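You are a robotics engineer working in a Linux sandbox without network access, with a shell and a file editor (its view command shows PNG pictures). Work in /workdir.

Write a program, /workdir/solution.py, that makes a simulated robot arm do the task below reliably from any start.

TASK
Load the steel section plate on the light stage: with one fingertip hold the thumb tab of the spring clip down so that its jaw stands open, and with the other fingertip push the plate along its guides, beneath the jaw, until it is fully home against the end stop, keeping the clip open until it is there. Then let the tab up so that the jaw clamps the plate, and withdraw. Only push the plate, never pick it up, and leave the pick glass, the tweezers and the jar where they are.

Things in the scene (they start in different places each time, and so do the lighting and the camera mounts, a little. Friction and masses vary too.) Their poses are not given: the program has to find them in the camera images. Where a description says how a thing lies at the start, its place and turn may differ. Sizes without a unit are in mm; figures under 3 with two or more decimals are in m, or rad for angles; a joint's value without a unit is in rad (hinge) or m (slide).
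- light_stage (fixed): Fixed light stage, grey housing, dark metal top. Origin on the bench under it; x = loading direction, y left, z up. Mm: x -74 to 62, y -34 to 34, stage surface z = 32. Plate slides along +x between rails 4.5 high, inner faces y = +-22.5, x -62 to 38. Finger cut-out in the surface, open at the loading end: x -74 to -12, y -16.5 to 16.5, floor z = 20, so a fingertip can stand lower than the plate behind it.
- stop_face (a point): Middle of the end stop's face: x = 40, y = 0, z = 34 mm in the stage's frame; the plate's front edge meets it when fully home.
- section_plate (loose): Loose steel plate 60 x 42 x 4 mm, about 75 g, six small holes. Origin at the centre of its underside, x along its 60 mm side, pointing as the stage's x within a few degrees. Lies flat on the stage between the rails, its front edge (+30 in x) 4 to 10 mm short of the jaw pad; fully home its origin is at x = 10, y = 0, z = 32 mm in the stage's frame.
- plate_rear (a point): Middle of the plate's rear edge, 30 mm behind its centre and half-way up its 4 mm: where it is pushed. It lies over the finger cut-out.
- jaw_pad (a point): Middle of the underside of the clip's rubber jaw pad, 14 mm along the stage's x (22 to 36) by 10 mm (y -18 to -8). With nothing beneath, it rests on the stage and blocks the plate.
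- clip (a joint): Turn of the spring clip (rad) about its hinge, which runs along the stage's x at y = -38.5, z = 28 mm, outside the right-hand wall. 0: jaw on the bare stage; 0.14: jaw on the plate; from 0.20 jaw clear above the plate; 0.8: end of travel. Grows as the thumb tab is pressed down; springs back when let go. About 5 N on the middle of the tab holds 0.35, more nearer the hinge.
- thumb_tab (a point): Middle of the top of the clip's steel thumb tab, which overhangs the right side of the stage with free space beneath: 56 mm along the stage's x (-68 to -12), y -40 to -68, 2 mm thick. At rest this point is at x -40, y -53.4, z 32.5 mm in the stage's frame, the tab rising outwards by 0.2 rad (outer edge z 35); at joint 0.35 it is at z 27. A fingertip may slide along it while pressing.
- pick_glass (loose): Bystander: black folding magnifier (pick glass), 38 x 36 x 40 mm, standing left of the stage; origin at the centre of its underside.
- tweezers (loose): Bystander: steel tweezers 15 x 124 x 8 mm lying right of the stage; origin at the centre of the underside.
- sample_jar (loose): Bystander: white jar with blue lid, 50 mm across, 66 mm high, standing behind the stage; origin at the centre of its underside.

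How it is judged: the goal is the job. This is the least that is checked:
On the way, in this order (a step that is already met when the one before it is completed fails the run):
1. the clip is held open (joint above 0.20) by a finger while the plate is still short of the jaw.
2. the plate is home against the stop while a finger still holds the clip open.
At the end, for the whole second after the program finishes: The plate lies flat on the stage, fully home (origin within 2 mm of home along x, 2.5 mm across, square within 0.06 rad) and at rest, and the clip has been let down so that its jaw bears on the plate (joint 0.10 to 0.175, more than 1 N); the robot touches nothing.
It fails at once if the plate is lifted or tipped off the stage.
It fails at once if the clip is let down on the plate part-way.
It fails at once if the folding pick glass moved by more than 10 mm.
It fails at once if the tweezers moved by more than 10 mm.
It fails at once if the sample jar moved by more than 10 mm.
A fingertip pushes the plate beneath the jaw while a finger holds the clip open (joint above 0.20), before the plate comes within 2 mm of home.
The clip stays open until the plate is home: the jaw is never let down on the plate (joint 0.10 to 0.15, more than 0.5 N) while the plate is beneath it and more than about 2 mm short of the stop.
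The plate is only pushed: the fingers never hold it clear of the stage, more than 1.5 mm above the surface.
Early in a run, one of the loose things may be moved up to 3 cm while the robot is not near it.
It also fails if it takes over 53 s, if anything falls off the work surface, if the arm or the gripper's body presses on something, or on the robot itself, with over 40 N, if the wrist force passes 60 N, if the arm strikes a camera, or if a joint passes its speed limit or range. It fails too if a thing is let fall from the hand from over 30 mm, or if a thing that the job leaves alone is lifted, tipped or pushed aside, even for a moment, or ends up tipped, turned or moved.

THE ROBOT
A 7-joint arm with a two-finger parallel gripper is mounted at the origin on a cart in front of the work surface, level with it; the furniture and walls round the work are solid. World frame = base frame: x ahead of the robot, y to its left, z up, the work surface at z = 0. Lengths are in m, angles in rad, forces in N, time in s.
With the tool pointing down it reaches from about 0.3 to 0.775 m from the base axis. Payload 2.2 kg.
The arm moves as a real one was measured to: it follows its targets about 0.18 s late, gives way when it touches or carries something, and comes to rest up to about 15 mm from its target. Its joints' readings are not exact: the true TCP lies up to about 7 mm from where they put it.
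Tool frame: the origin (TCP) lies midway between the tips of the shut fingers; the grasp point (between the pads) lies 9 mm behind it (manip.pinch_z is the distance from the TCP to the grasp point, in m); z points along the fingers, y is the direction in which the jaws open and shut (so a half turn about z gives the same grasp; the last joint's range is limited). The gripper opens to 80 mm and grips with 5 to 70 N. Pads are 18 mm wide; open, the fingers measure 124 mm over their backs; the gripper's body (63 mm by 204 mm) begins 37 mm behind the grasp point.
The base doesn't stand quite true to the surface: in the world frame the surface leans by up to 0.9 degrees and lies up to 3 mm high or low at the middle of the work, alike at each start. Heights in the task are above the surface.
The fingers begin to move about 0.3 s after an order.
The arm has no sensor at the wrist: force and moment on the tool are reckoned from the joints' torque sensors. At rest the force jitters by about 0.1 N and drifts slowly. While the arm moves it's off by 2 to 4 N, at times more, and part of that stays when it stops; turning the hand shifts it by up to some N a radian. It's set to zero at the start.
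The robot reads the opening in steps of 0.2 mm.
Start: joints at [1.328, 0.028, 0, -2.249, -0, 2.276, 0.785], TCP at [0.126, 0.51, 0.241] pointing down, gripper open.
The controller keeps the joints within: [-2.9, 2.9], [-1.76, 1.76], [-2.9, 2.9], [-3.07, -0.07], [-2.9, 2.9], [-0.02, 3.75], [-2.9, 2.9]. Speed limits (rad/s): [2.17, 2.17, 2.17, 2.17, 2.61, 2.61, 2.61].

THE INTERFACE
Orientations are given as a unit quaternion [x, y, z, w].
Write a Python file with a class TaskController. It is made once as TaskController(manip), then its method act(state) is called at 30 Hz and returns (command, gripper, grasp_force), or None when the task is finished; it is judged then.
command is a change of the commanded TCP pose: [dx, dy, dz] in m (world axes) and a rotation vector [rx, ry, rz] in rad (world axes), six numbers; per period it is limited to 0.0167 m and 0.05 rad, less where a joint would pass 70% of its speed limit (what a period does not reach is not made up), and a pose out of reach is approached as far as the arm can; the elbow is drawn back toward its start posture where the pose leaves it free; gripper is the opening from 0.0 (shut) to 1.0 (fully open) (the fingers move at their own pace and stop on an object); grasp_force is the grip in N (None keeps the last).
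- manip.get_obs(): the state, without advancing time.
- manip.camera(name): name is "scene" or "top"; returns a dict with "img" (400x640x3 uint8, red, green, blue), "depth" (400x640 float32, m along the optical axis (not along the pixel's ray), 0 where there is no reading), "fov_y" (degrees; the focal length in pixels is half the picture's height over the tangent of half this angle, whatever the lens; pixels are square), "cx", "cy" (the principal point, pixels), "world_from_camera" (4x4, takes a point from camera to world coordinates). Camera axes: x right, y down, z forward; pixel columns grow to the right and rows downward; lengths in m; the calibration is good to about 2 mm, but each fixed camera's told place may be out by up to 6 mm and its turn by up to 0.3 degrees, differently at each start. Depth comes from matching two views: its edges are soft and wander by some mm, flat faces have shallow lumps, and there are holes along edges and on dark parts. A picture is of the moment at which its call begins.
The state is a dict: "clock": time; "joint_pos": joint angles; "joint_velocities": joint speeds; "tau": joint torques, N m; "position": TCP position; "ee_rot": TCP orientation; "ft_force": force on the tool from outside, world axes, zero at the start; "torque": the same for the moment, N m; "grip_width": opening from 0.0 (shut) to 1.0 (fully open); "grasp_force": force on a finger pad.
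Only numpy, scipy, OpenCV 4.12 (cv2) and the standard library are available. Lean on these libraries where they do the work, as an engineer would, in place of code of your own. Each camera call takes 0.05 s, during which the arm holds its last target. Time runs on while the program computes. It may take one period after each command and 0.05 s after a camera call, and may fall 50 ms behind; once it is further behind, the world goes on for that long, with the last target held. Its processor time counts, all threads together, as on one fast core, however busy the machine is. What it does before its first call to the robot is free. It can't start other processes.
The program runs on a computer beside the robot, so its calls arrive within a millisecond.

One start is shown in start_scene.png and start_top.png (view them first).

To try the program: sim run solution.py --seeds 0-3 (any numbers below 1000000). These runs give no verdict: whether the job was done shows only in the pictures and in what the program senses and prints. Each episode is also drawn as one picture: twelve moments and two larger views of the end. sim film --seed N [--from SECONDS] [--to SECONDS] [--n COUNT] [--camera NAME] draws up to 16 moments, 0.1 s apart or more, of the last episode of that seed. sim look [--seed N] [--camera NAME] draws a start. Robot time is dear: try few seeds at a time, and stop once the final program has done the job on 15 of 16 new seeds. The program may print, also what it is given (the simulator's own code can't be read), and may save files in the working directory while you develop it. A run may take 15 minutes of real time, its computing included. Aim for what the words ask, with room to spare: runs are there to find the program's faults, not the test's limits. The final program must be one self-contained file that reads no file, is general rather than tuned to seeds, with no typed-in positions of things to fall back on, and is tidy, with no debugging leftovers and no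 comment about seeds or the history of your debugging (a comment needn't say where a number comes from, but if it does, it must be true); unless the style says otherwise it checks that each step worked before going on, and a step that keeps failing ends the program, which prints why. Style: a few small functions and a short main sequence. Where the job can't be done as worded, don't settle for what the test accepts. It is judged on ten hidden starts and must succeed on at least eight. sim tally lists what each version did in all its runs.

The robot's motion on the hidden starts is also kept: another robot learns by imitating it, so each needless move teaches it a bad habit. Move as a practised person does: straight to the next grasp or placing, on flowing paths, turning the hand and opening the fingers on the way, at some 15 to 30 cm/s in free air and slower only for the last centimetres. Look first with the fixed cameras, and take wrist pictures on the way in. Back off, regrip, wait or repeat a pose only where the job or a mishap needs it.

View /workdir/start_scene.png

View /workdir/start_top.png

```bash
cd /workdir; ls -la; sim --help; sim run --help; sim look --help; sim film --help; nproc; python3 -c "import matplotlib; print(matplotlib.__version__)"
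```

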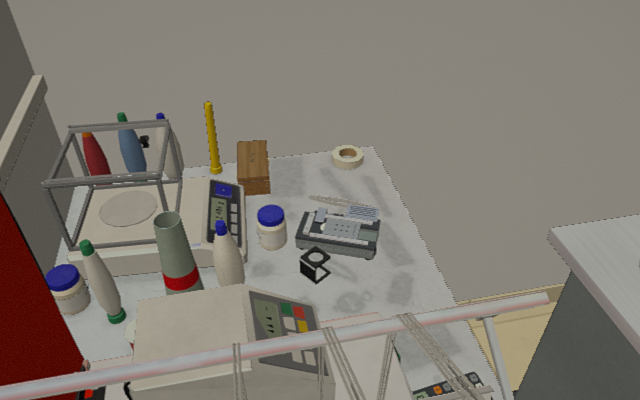

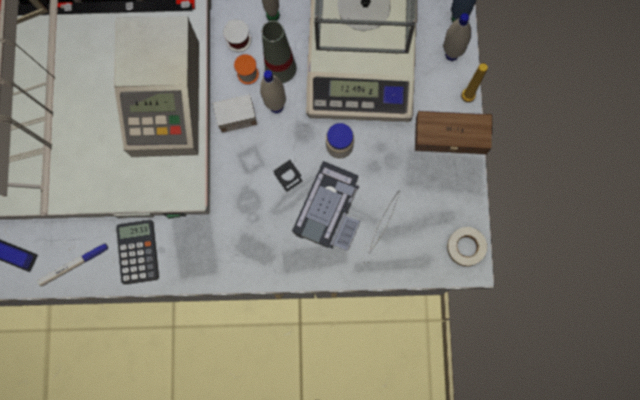

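```text
total 732
drwxr-xr-x  3 agent agent   4096 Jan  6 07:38 .
drwxr-xr-x 23 root  root    4096 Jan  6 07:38 ..
drwxr-xr-x  2 agent agent   4096 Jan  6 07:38 pics
-rw-r--r--  1 agent agent 342218 Jan  1  1970 start_scene.png
-rw-r--r--  1 agent agent 392358 Jan  1  1970 start_top.png
usage: sim [-h] {run,look,film,tally} ...

positional arguments:
  {run,look,film,tally}

options:
  -h, --help            show this help message and exit
usage: sim run [-h] [--seeds SEEDS] [--film] program

positional arguments:
  program

options:
  -h, --help     show this help message and exit
  --seeds SEEDS
  --film
usage: sim look [-h] [--seed SEED] [--camera CAMERA]

options:
  -h, --help       show this help message and exit
  --seed SEED
  --camera CAMERA
usage: sim film [-h] [--seed SEED] [--from START] [--to STOP] [--n N]
                [--camera CAMERA]

options:
  -h, --help       show this help message and exit
  --seed SEED
  --from START
  --to STOP
  --n N
  --camera CAMERA
4
Traceback (most recent call last):
  File "<string>", line 1, in <module>
    import matplotlib; print(matplotlib.__version__)
    ^^^^^^^^^^^^^^^^^
ModuleNotFoundError: No module named 'matplotlib'
```

```bash
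cd /workdir; mkdir -p data; cat > grab.py <<'E'
import numpy as np, os, pickle, glob
class TaskController:
    def __init__(s, manip):
        s.m=manip
        print([a for a in dir(manip) if not a.startswith('_')], manip.pinch_z)
    def act(s, st):
        d={'st':st}
        for n in ('top','scene'):
            d[n]=[s.m.camera(n) for _ in range(3)]
        k=len(glob.glob('/workdir/data/g*.pkl'))
        pickle.dump(d,open('/workdir/data/g%02d.pkl'%k,'wb'))
        print(k, st)
        for n in ('top','scene'): print({a:b for a,b in d[n][0].items() if a not in('img','depth')})
        return None
E
sim run grab.py --seeds 0; ls pics data; sim tally
```

```text
seed 0: ran (1.6 s)
  peaks (forces smoothed over 0.04 s; joint_speed as a share of its limit): {'wrist_N': 0.05, 'joint_speed': 0.0}
  printed:
    ['MotionError', 'camera', 'get_obs', 'pinch_z'] 0.0088
    0 {'clock': 0.0, 'joint_pos': array([ 1.32789500e+00,  2.66349118e-02,  9.77453368e-05, -2.24794434e+00,
           -1.63262855e-07,  2.27616068e+00,  7.85409588e-01]), 'joint_velocities': array([-0.00184298, -0.00070361, -0.00179903,  0.00019172,  0.00072658,
            0.00249705,  0.00013351]), 'tau': array([ -0.09813025, -29.21854676,  -0.03978351,  20.54066422,
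             0.47005829,   2.18681201,   0.22089093]), 'position': array([0.12631441, 0.50997012, 0.24203935]), 'ee_rot': array([ 7.87539294e-01,  6.16263933e-01,  6.21947564e-04, -4.88271674e-04]), 'ft_force': array([0., 0., 0.]), 'torque': array([-0.00156379, -0.00101152, -0.00235219]), 'grasp_force': 0.0, 'grip_width': 1.0002484472049689}
    {'fov_y': 28.716009123672983, 'cx': 328.0592520167176, 'cy': 200.24870154052306, 'world_from_camera': array([[-0.00417024, -0.97647695,  0.21558149,  0.28296907],
           [-0.99989901,  0.00700073,  0.01236765, -0.21270241],
           [-0.01358595, -0.21550814, -0.97640753,  1.33433412],
           [ 0.        ,  0.        ,  0.        ,  1.        ]])}
    {'fov_y': 42.519619702581984, 'cx': 322.21392322949873, 'cy': 205.56548947488227, 'world_from_camera': array([[-0.95675618,  0.19970482, -0.21150792,  0.71708438],
           [ 0.29066243,  0.62750052, -0.7223285 ,  0.40005479],
           [-0.01153115, -0.75256966, -0.65841168,  0.61854683],
           [ 0.        ,  0.        ,  0.        ,  1.        ]])}
1 run
data:
g00.pkl

pics:
version 1, grab.py: 1 runs, on seeds 0; peak wrist force 0 N, highest fall 0 mm, largest shift of a thing to be left alone 0 mm
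The program as it stands hasn't run.
```

```bash
cd /workdir; sim run grab.py --seeds 1-7 | grep -v '^ *\(\[\|-\|[0-9]\.\)' | cut -c1-150 | grep seed; sim look --seed 0; sim look --seed 0 --camera foo; ls pics data
cat > view.py <<'E'
import pickle,cv2,numpy as np,glob
rows=[]
for f in sorted(glob.glob('data/g*.pkl')):
    d=pickle.load(open(f,'rb'))
    rows.append(np.hstack([d['top'][0]['img'],d['scene'][0]['img']]))
    print(d['top'][0]['fov_y'],d['top'][0]['world_from_camera'][:3,3],d['scene'][0]['fov_y'],d['scene'][0]['world_from_camera'][:3,3])
cv2.imwrite('a.png',np.vstack(rows[:4])[:,:,::-1]);cv2.imwrite('b.png',np.vstack(rows[4:8])[:,:,::-1])
E
python3 view.py
```

View /workdir/a.png

View /workdir/b.png

```text
seed 1: ran (1.6 s)
seed 2: ran (1.6 s)
seed 3: ran (1.6 s)
seed 4: ran (1.6 s)
seed 5: ran (1.6 s)
seed 6: ran (1.6 s)
seed 7: ran (1.6 s)
picture: /workdir/pics/look_1.png
data:
g00.pkl
g01.pkl
g02.pkl
g03.pkl
g04.pkl
g05.pkl
g06.pkl
g07.pkl

pics:
look_1.png
28.716009123672983 [ 0.28296907 -0.21270241  1.33433412] 42.519619702581984 [0.71708438 0.40005479 0.61854683]
28.716009123672983 [ 0.26900946 -0.23127319  1.35844512] 42.519619702581984 [0.71241667 0.39962886 0.62713218]
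28.716009123672983 [ 0.28274676 -0.2233261   1.329694  ] 42.519619702581984 [0.73325458 0.41839847 0.62149048]
28.716009123672983 [ 0.28426139 -0.23162476  1.35336121] 42.519619702581984 [0.72196826 0.41124119 0.63157001]
28.716009123672983 [ 0.28463221 -0.2240772   1.32620973] 42.519619702581984 [0.72792843 0.42253776 0.64295432]
28.716009123672983 [ 0.25801037 -0.22497191  1.35759077] 42.519619702581984 [0.72209444 0.42804729 0.62144596]
28.716009123672983 [ 0.28347089 -0.21303459  1.32544267] 42.519619702581984 [0.70388837 0.40669537 0.61694038]
28.716009123672983 [ 0.2659006  -0.24285726  1.35454531] 42.519619702581984 [0.73466829 0.42819029 0.64501275]
refused: cameras: scene, top
```

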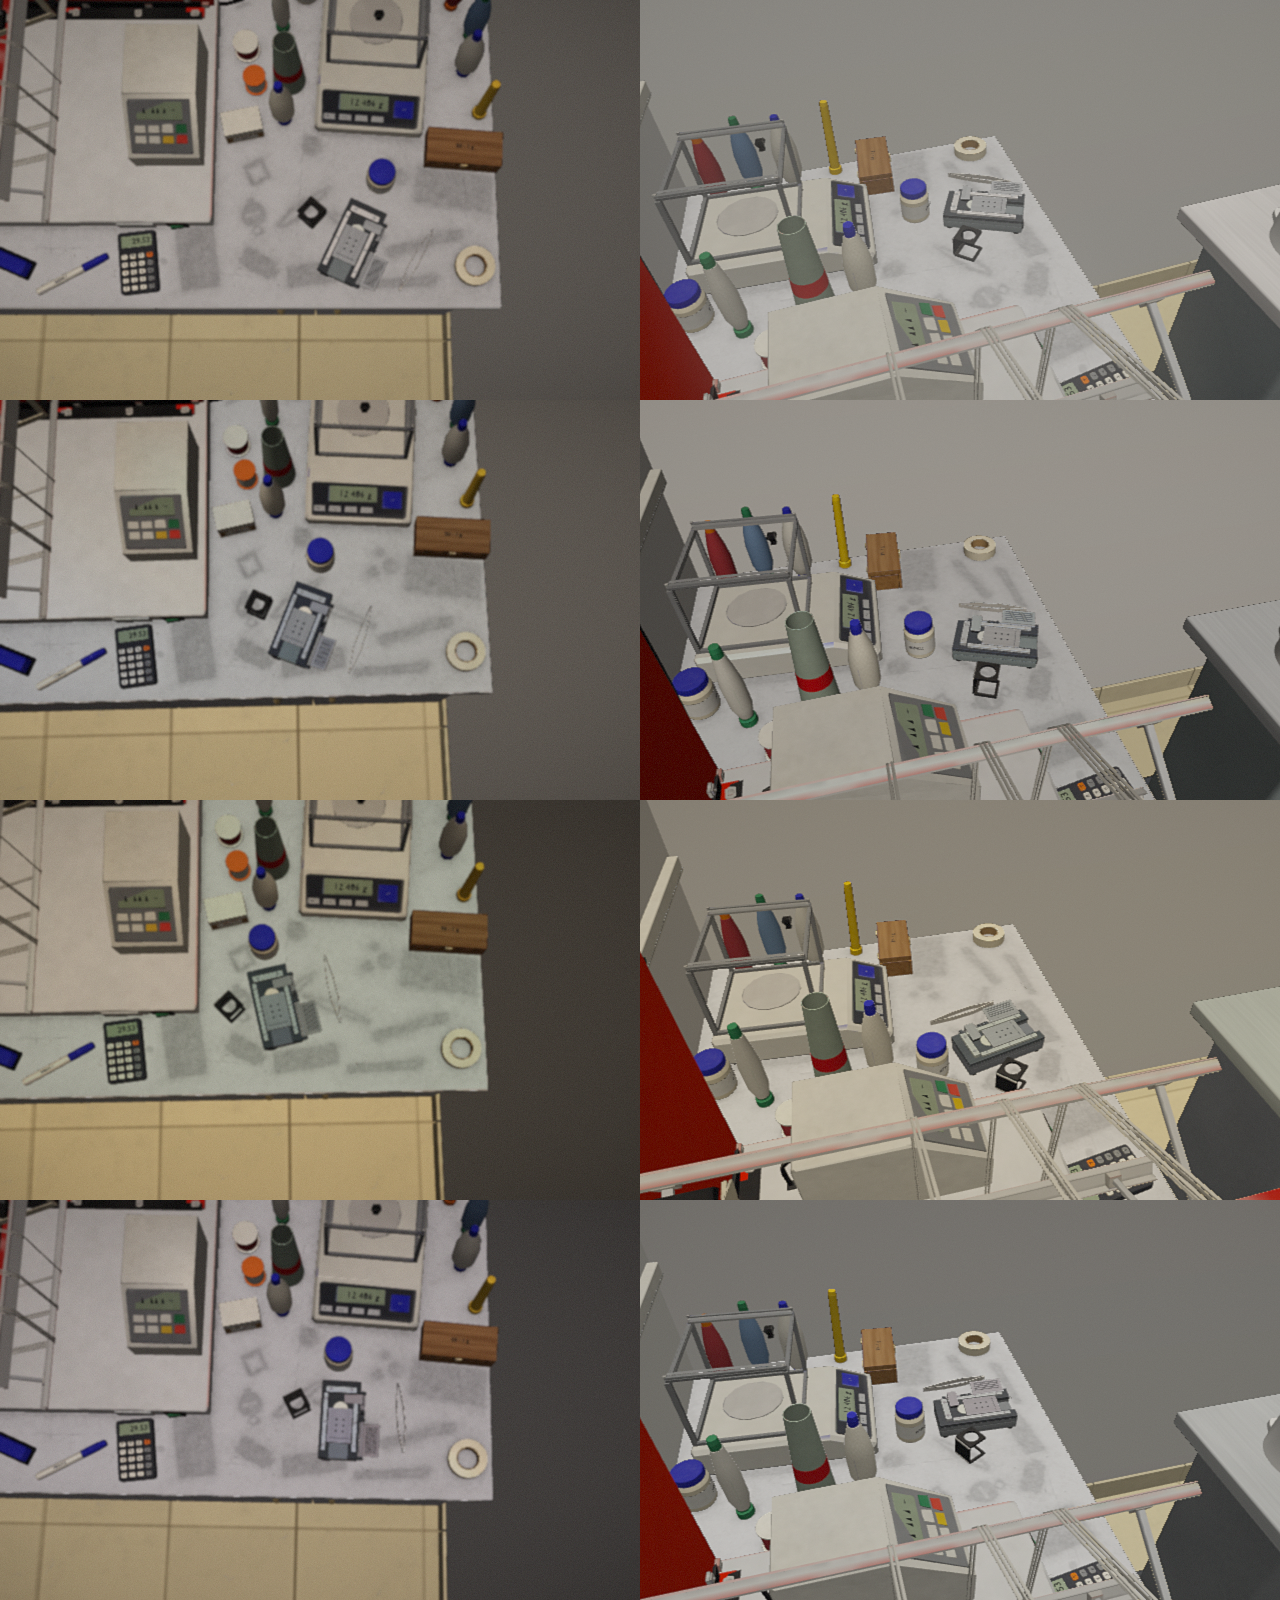

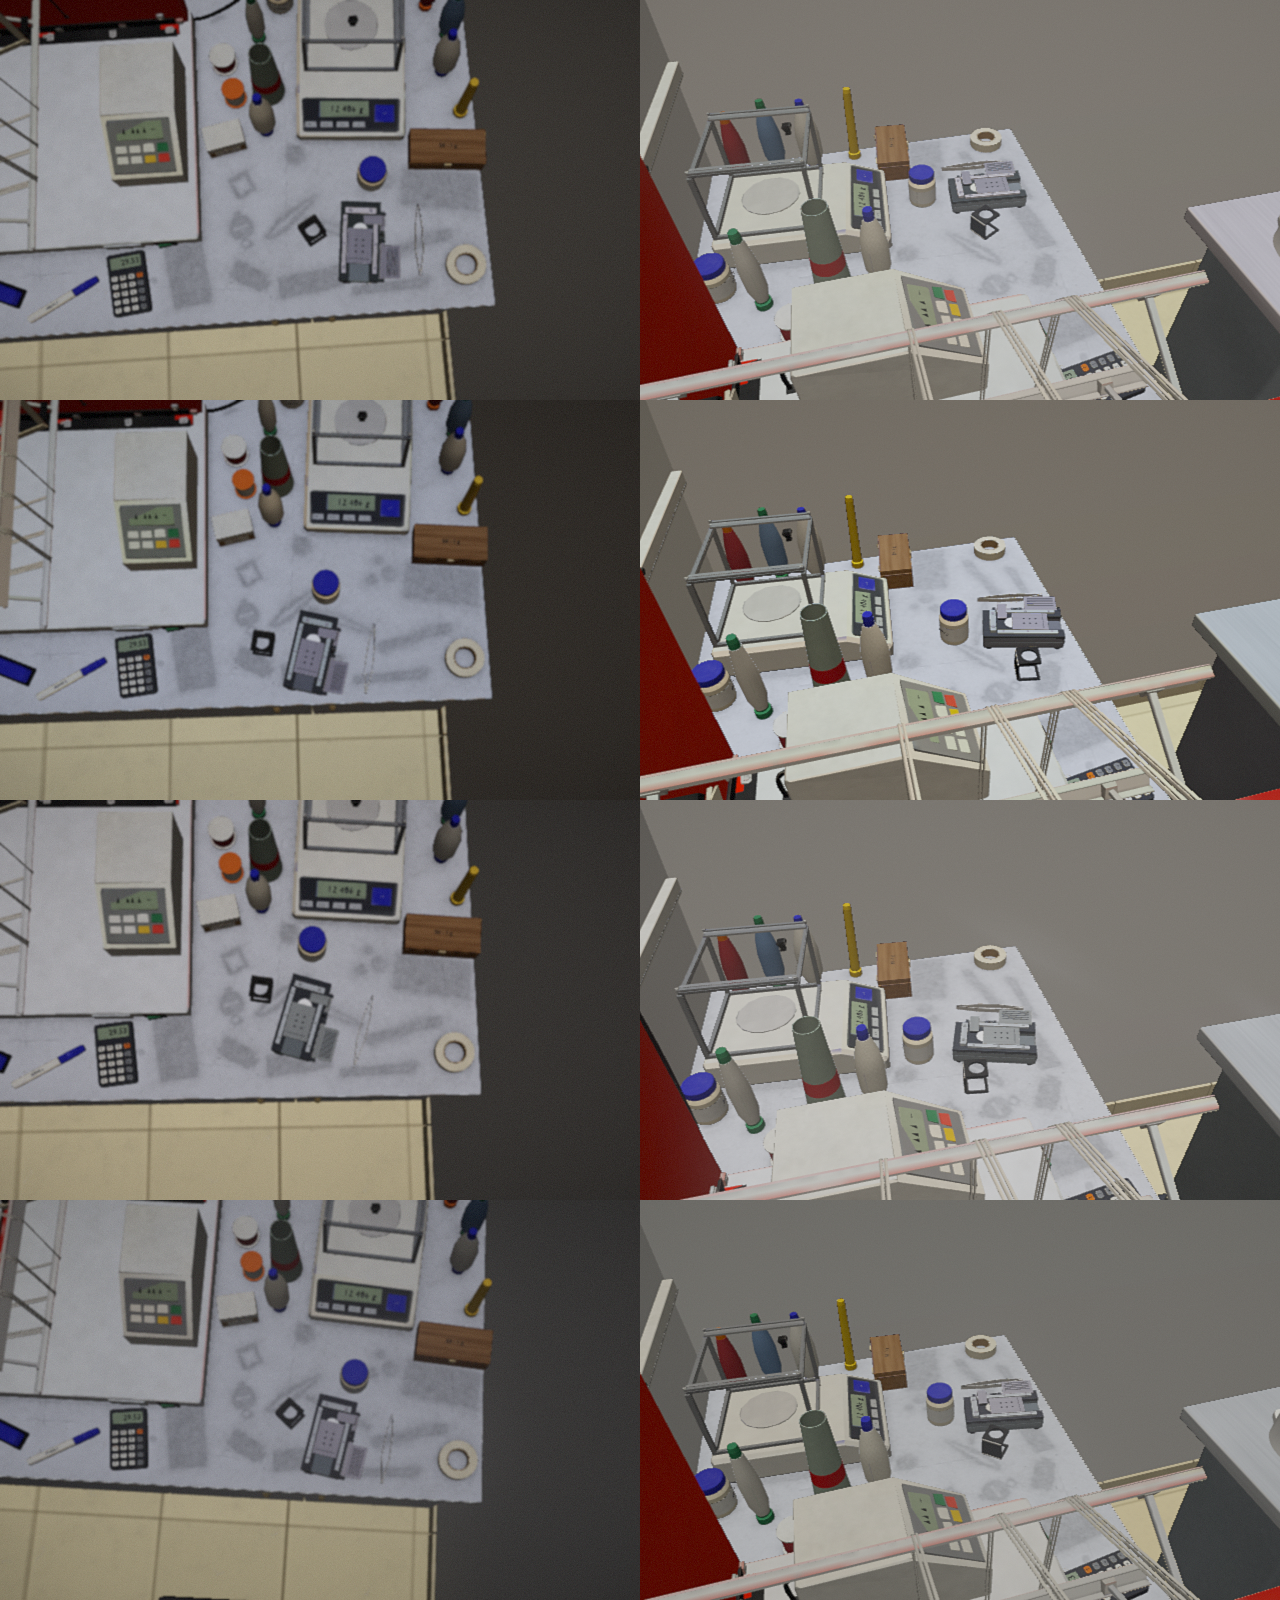

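```bash
cd /workdir; cat > util.py <<'E'
import pickle,cv2,numpy as np,glob
def load(k): return pickle.load(open('data/g%02d.pkl'%k,'rb'))
def cloud(c):
    h,w=c['depth'].shape; f=h/2/np.tan(np.radians(c['fov_y'])/2)
    u,v=np.meshgrid(np.arange(w),np.arange(h)); z=c['depth']
    P=np.stack([(u-c['cx'])/f*z,(v-c['cy'])/f*z,z],-1); T=c['world_from_camera']
    return P@T[:3,:3].T+T[:3,3], z>0
def proj(c,P):
    T=c['world_from_camera']; f=200/np.tan(np.radians(c['fov_y'])/2)
    q=(P-T[:3,3])@T[:3,:3]
    return np.stack([q[...,0]/q[...,2]*f+c['cx'],q[...,1]/q[...,2]*f+c['cy']],-1)
E
cat > v2.py <<'E'
from util import *
rows=[]
for k,cs in ((0,((353,245),(345,210))),(3,((345,220),(335,212)))):
  d=load(k)
  for n,(u,v) in zip(('top','scene'),cs):
    c=d[n][0]; P,ok=cloud(c)
    sl=np.s_[v-55:v+55,u-65:u+65]
    im=cv2.resize(c['img'][sl][:,:,::-1],None,fx=5,fy=5,interpolation=cv2.INTER_CUBIC)
    z=cv2.applyColorMap(np.clip((P[...,2]+.01)/.06*255,0,255).astype(np.uint8),cv2.COLORMAP_TURBO); z[~ok]=0
    rows.append(np.hstack([im,cv2.resize(z[sl],None,fx=5,fy=5,interpolation=0)]))
    print(P[v,u], np.std([x['depth'][sl] for x in d[n]],0).mean(), np.median(np.std([x['depth'][sl] for x in d[n]],0)),np.std([x['img'][sl] for x in d[n]],0).mean())
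cv2.imwrite('a.png',np.vstack(rows[:2]));cv2.imwrite('b.png',np.vstack(rows[2:]))
E
python3 v2.py
```

View /workdir/a.png

View /workdir/b.png

View /workdir/pics/look_1.png

```text
[ 0.49127455 -0.23770805  0.04262674] 0.018063404 0.0021302383 1.5028593303509987
[ 0.49523024 -0.21927419  0.0331877 ] 0.020513989 0.001415424 0.6178363446914216
[ 0.51804591 -0.23821394  0.03006522] 0.016195053 0.002201965 1.4942172100558255
[ 0.52554264 -0.20843006  0.03132041] 0.019807408 0.0013817768 0.6437875451961586
```

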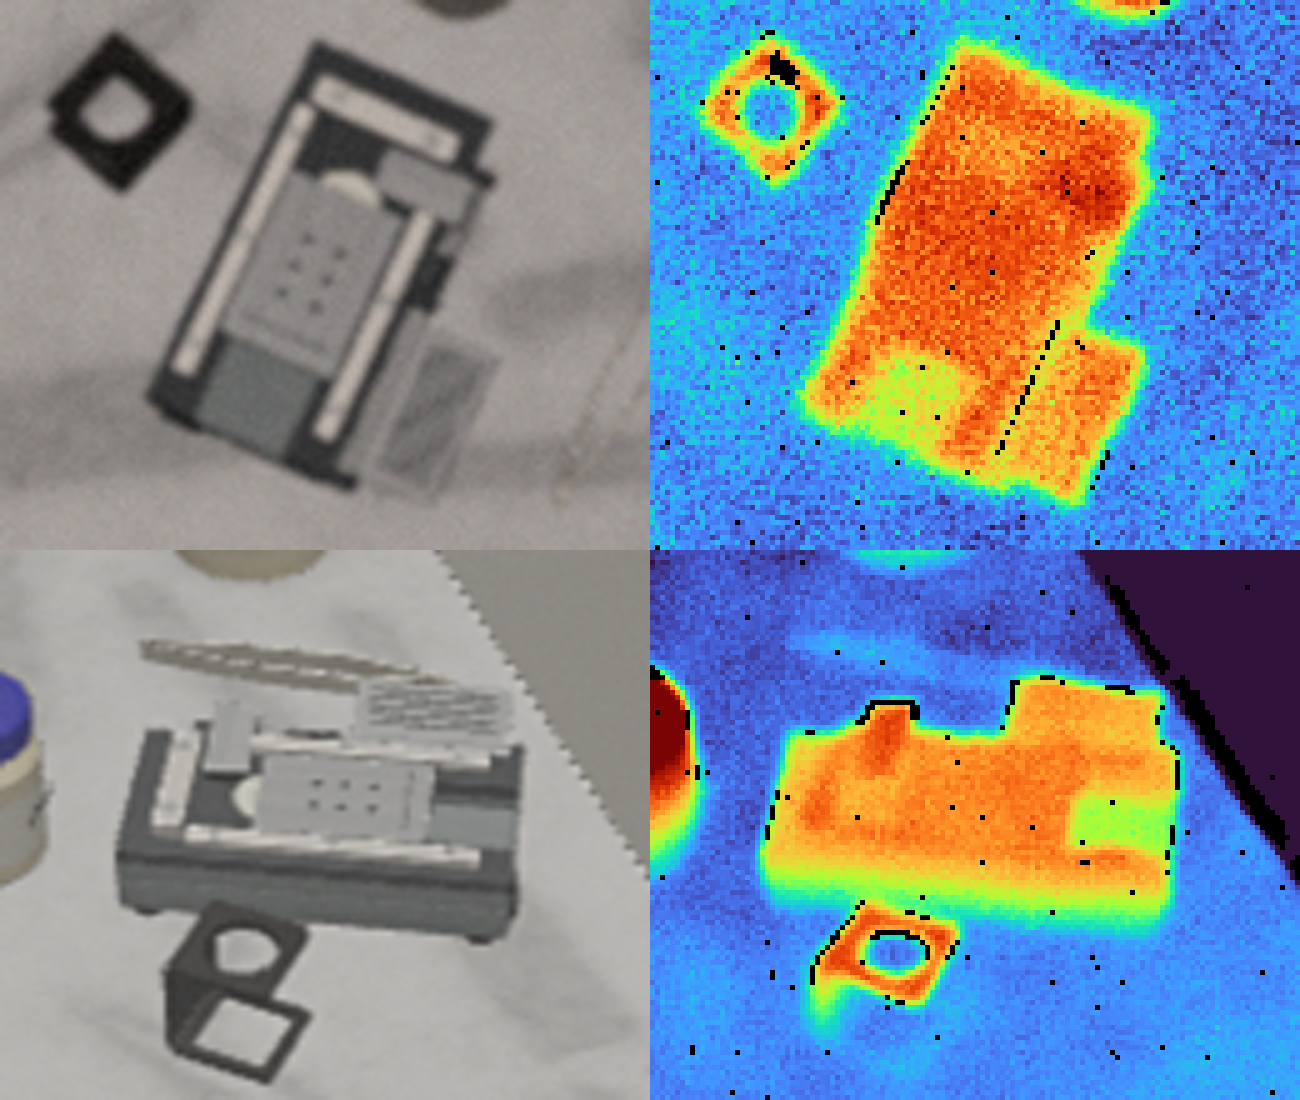

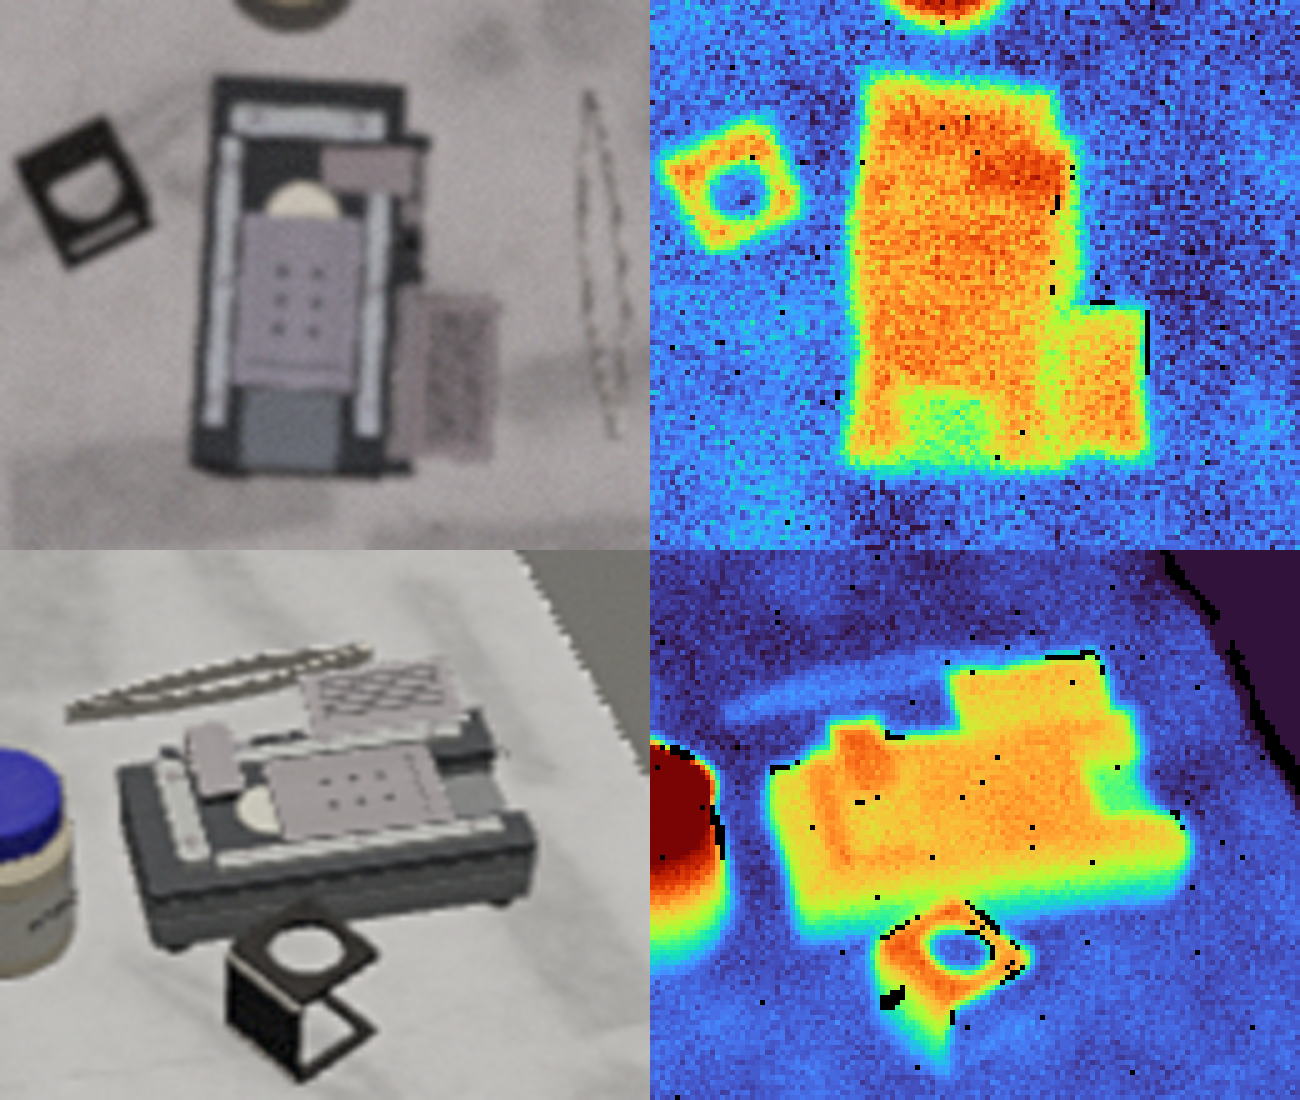

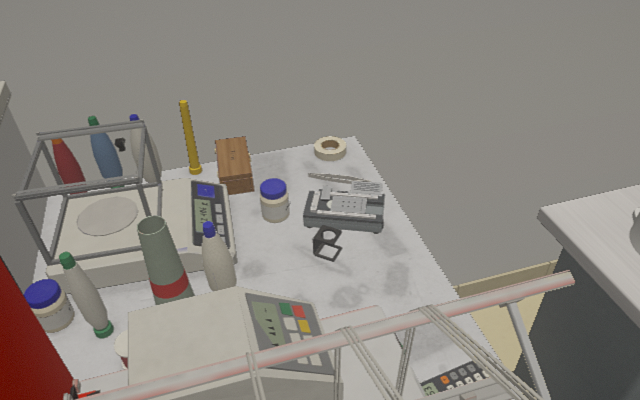

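```bash
cd /workdir; cat > per.py <<'E'
from util import *
from scipy.optimize import least_squares
from scipy.ndimage import map_coordinates
def Rz(a): c,s=np.cos(a),np.sin(a); return np.array([[c,-s,0],[s,c,0],[0,0,1]])
def model_h(x,y):
    h=np.zeros_like(x)
    for x0,x1,y0,y1,z in ((-74,62,-34,34,33),(-74,-46,-16.5,16.5,20),(-68,-12,-68,-34,32),(20,38,-42,-8,40)):
        h[(x>x0)&(x<x1)&(y>y0)&(y<y1)]=z
    return h
def coarse(c):
    P,ok=cloud(c); P=P[ok]*1000
    g=4; x0,y0,nx,ny=250,-600,150,250
    i=((P[:,0]-x0)/g).astype(int); j=((P[:,1]-y0)/g).astype(int)
    m=(i>=0)&(i<nx)&(j>=0)&(j<ny); k=i[m]*ny+j[m]
    n=np.bincount(k,minlength=nx*ny); H=(np.bincount(k,np.clip(P[m,2],-5,70),nx*ny)/np.maximum(n,1)).reshape(nx,ny).astype(np.float32)
    r=24; a,b=np.meshgrid((np.arange(-r,r+1))*g*1.,(np.arange(-r,r+1))*g*1.,indexing='ij')
    res=[]
    for yaw in np.radians(np.arange(-90,91,5)):
        x=a*np.cos(yaw)+b*np.sin(yaw); y=-a*np.sin(yaw)+b*np.cos(yaw)
        T=model_h(x,y).astype(np.float32); M=cv2.dilate((T>0).astype(np.uint8),np.ones((7,7))).astype(np.float32)
        s=cv2.matchTemplate(H,T,cv2.TM_SQDIFF,mask=M)/M.sum()
        v,_,l,_=cv2.minMaxLoc(s); res.append((v**.5,x0+(l[1]+r+.5)*g,y0+(l[0]+r+.5)*g,yaw))
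    return min(res)
def ortho(c,p,yaw,z,res=.25,ext=(-90,80,-80,50)):
    x,y=np.meshgrid(np.arange(ext[0],ext[1],res),np.arange(ext[3],ext[2],-res))
    P=np.stack([x,y,0*x+z],-1)/1000@Rz(yaw).T+p
    uv=proj(c,P).astype(np.float32)
    return cv2.remap(c['img'],uv[...,0],uv[...,1],cv2.INTER_CUBIC)
if __name__=='__main__':
  import time
  ims=[]
  for k in range(8):
    d=load(k); t=time.time(); r=coarse(d['top'][0]); print(np.round(r,3),np.round(coarse(d['scene'][0]),3),time.time()-t)
  # obstacle map
  d=load(0); H=np.full((500,700),-.2)
  for n in('top','scene'):
    P,ok=cloud(d[n][0]);P=P[ok]; i=((.9-P[:,0])*500).astype(int); j=((.8-P[:,1])*500).astype(int); m=(i>=0)&(i<500)&(j>=0)&(j<700)
    np.maximum.at(H,(i[m],j[m]),P[m,2])
  im=cv2.applyColorMap(np.clip((H+.05)/.45*255,0,255).astype(np.uint8),cv2.COLORMAP_TURBO)
  f=lambda x,y:(int((.8-y)*500),int((.9-x)*500))
  cv2.line(im,f(.126,.51),f(.45,-.22),(255,255,255));cv2.circle(im,f(0,0),5,(255,255,255))
  cv2.imwrite('a.png',cv2.resize(im,None,fx=2,fy=2,interpolation=0))
E
python3 per.py
```

View /workdir/a.png

```text
[ 8.276e+00  5.080e+02 -2.380e+02 -4.360e-01] [ 9.645e+00  4.960e+02 -2.380e+02 -4.360e-01] 0.20046758651733398
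[ 7.288e+00  5.240e+02 -1.620e+02 -4.360e-01] [ 9.176e+00  5.160e+02 -1.580e+02 -3.490e-01] 0.18772459030151367
[ 7.519e+00  5.360e+02 -1.220e+02  2.620e-01] [ 9.927e+00  5.400e+02 -1.300e+02  1.750e-01] 0.17854809761047363
[   6.932  528.    -230.       0.   ] [   9.498  528.    -226.       0.   ] 0.18486595153808594
[ 8.75e+00  5.08e+02 -2.66e+02 -8.70e-02] [ 1.079e+01  5.120e+02 -2.700e+02 -1.750e-01] 0.1789391040802002
[ 8.275e+00  4.840e+02 -1.820e+02 -2.620e-01] [ 1.0347e+01  4.8400e+02 -1.8200e+02 -2.6200e-01] 0.1827695369720459
[ 7.367e+00  5.280e+02 -1.900e+02 -3.490e-01] [ 9.182e+00  5.200e+02 -1.820e+02 -2.620e-01] 0.18254733085632324
[ 7.459e+00  4.920e+02 -2.260e+02 -1.750e-01] [ 9.852e+00  4.960e+02 -2.180e+02 -1.750e-01] 0.1832132339477539
```

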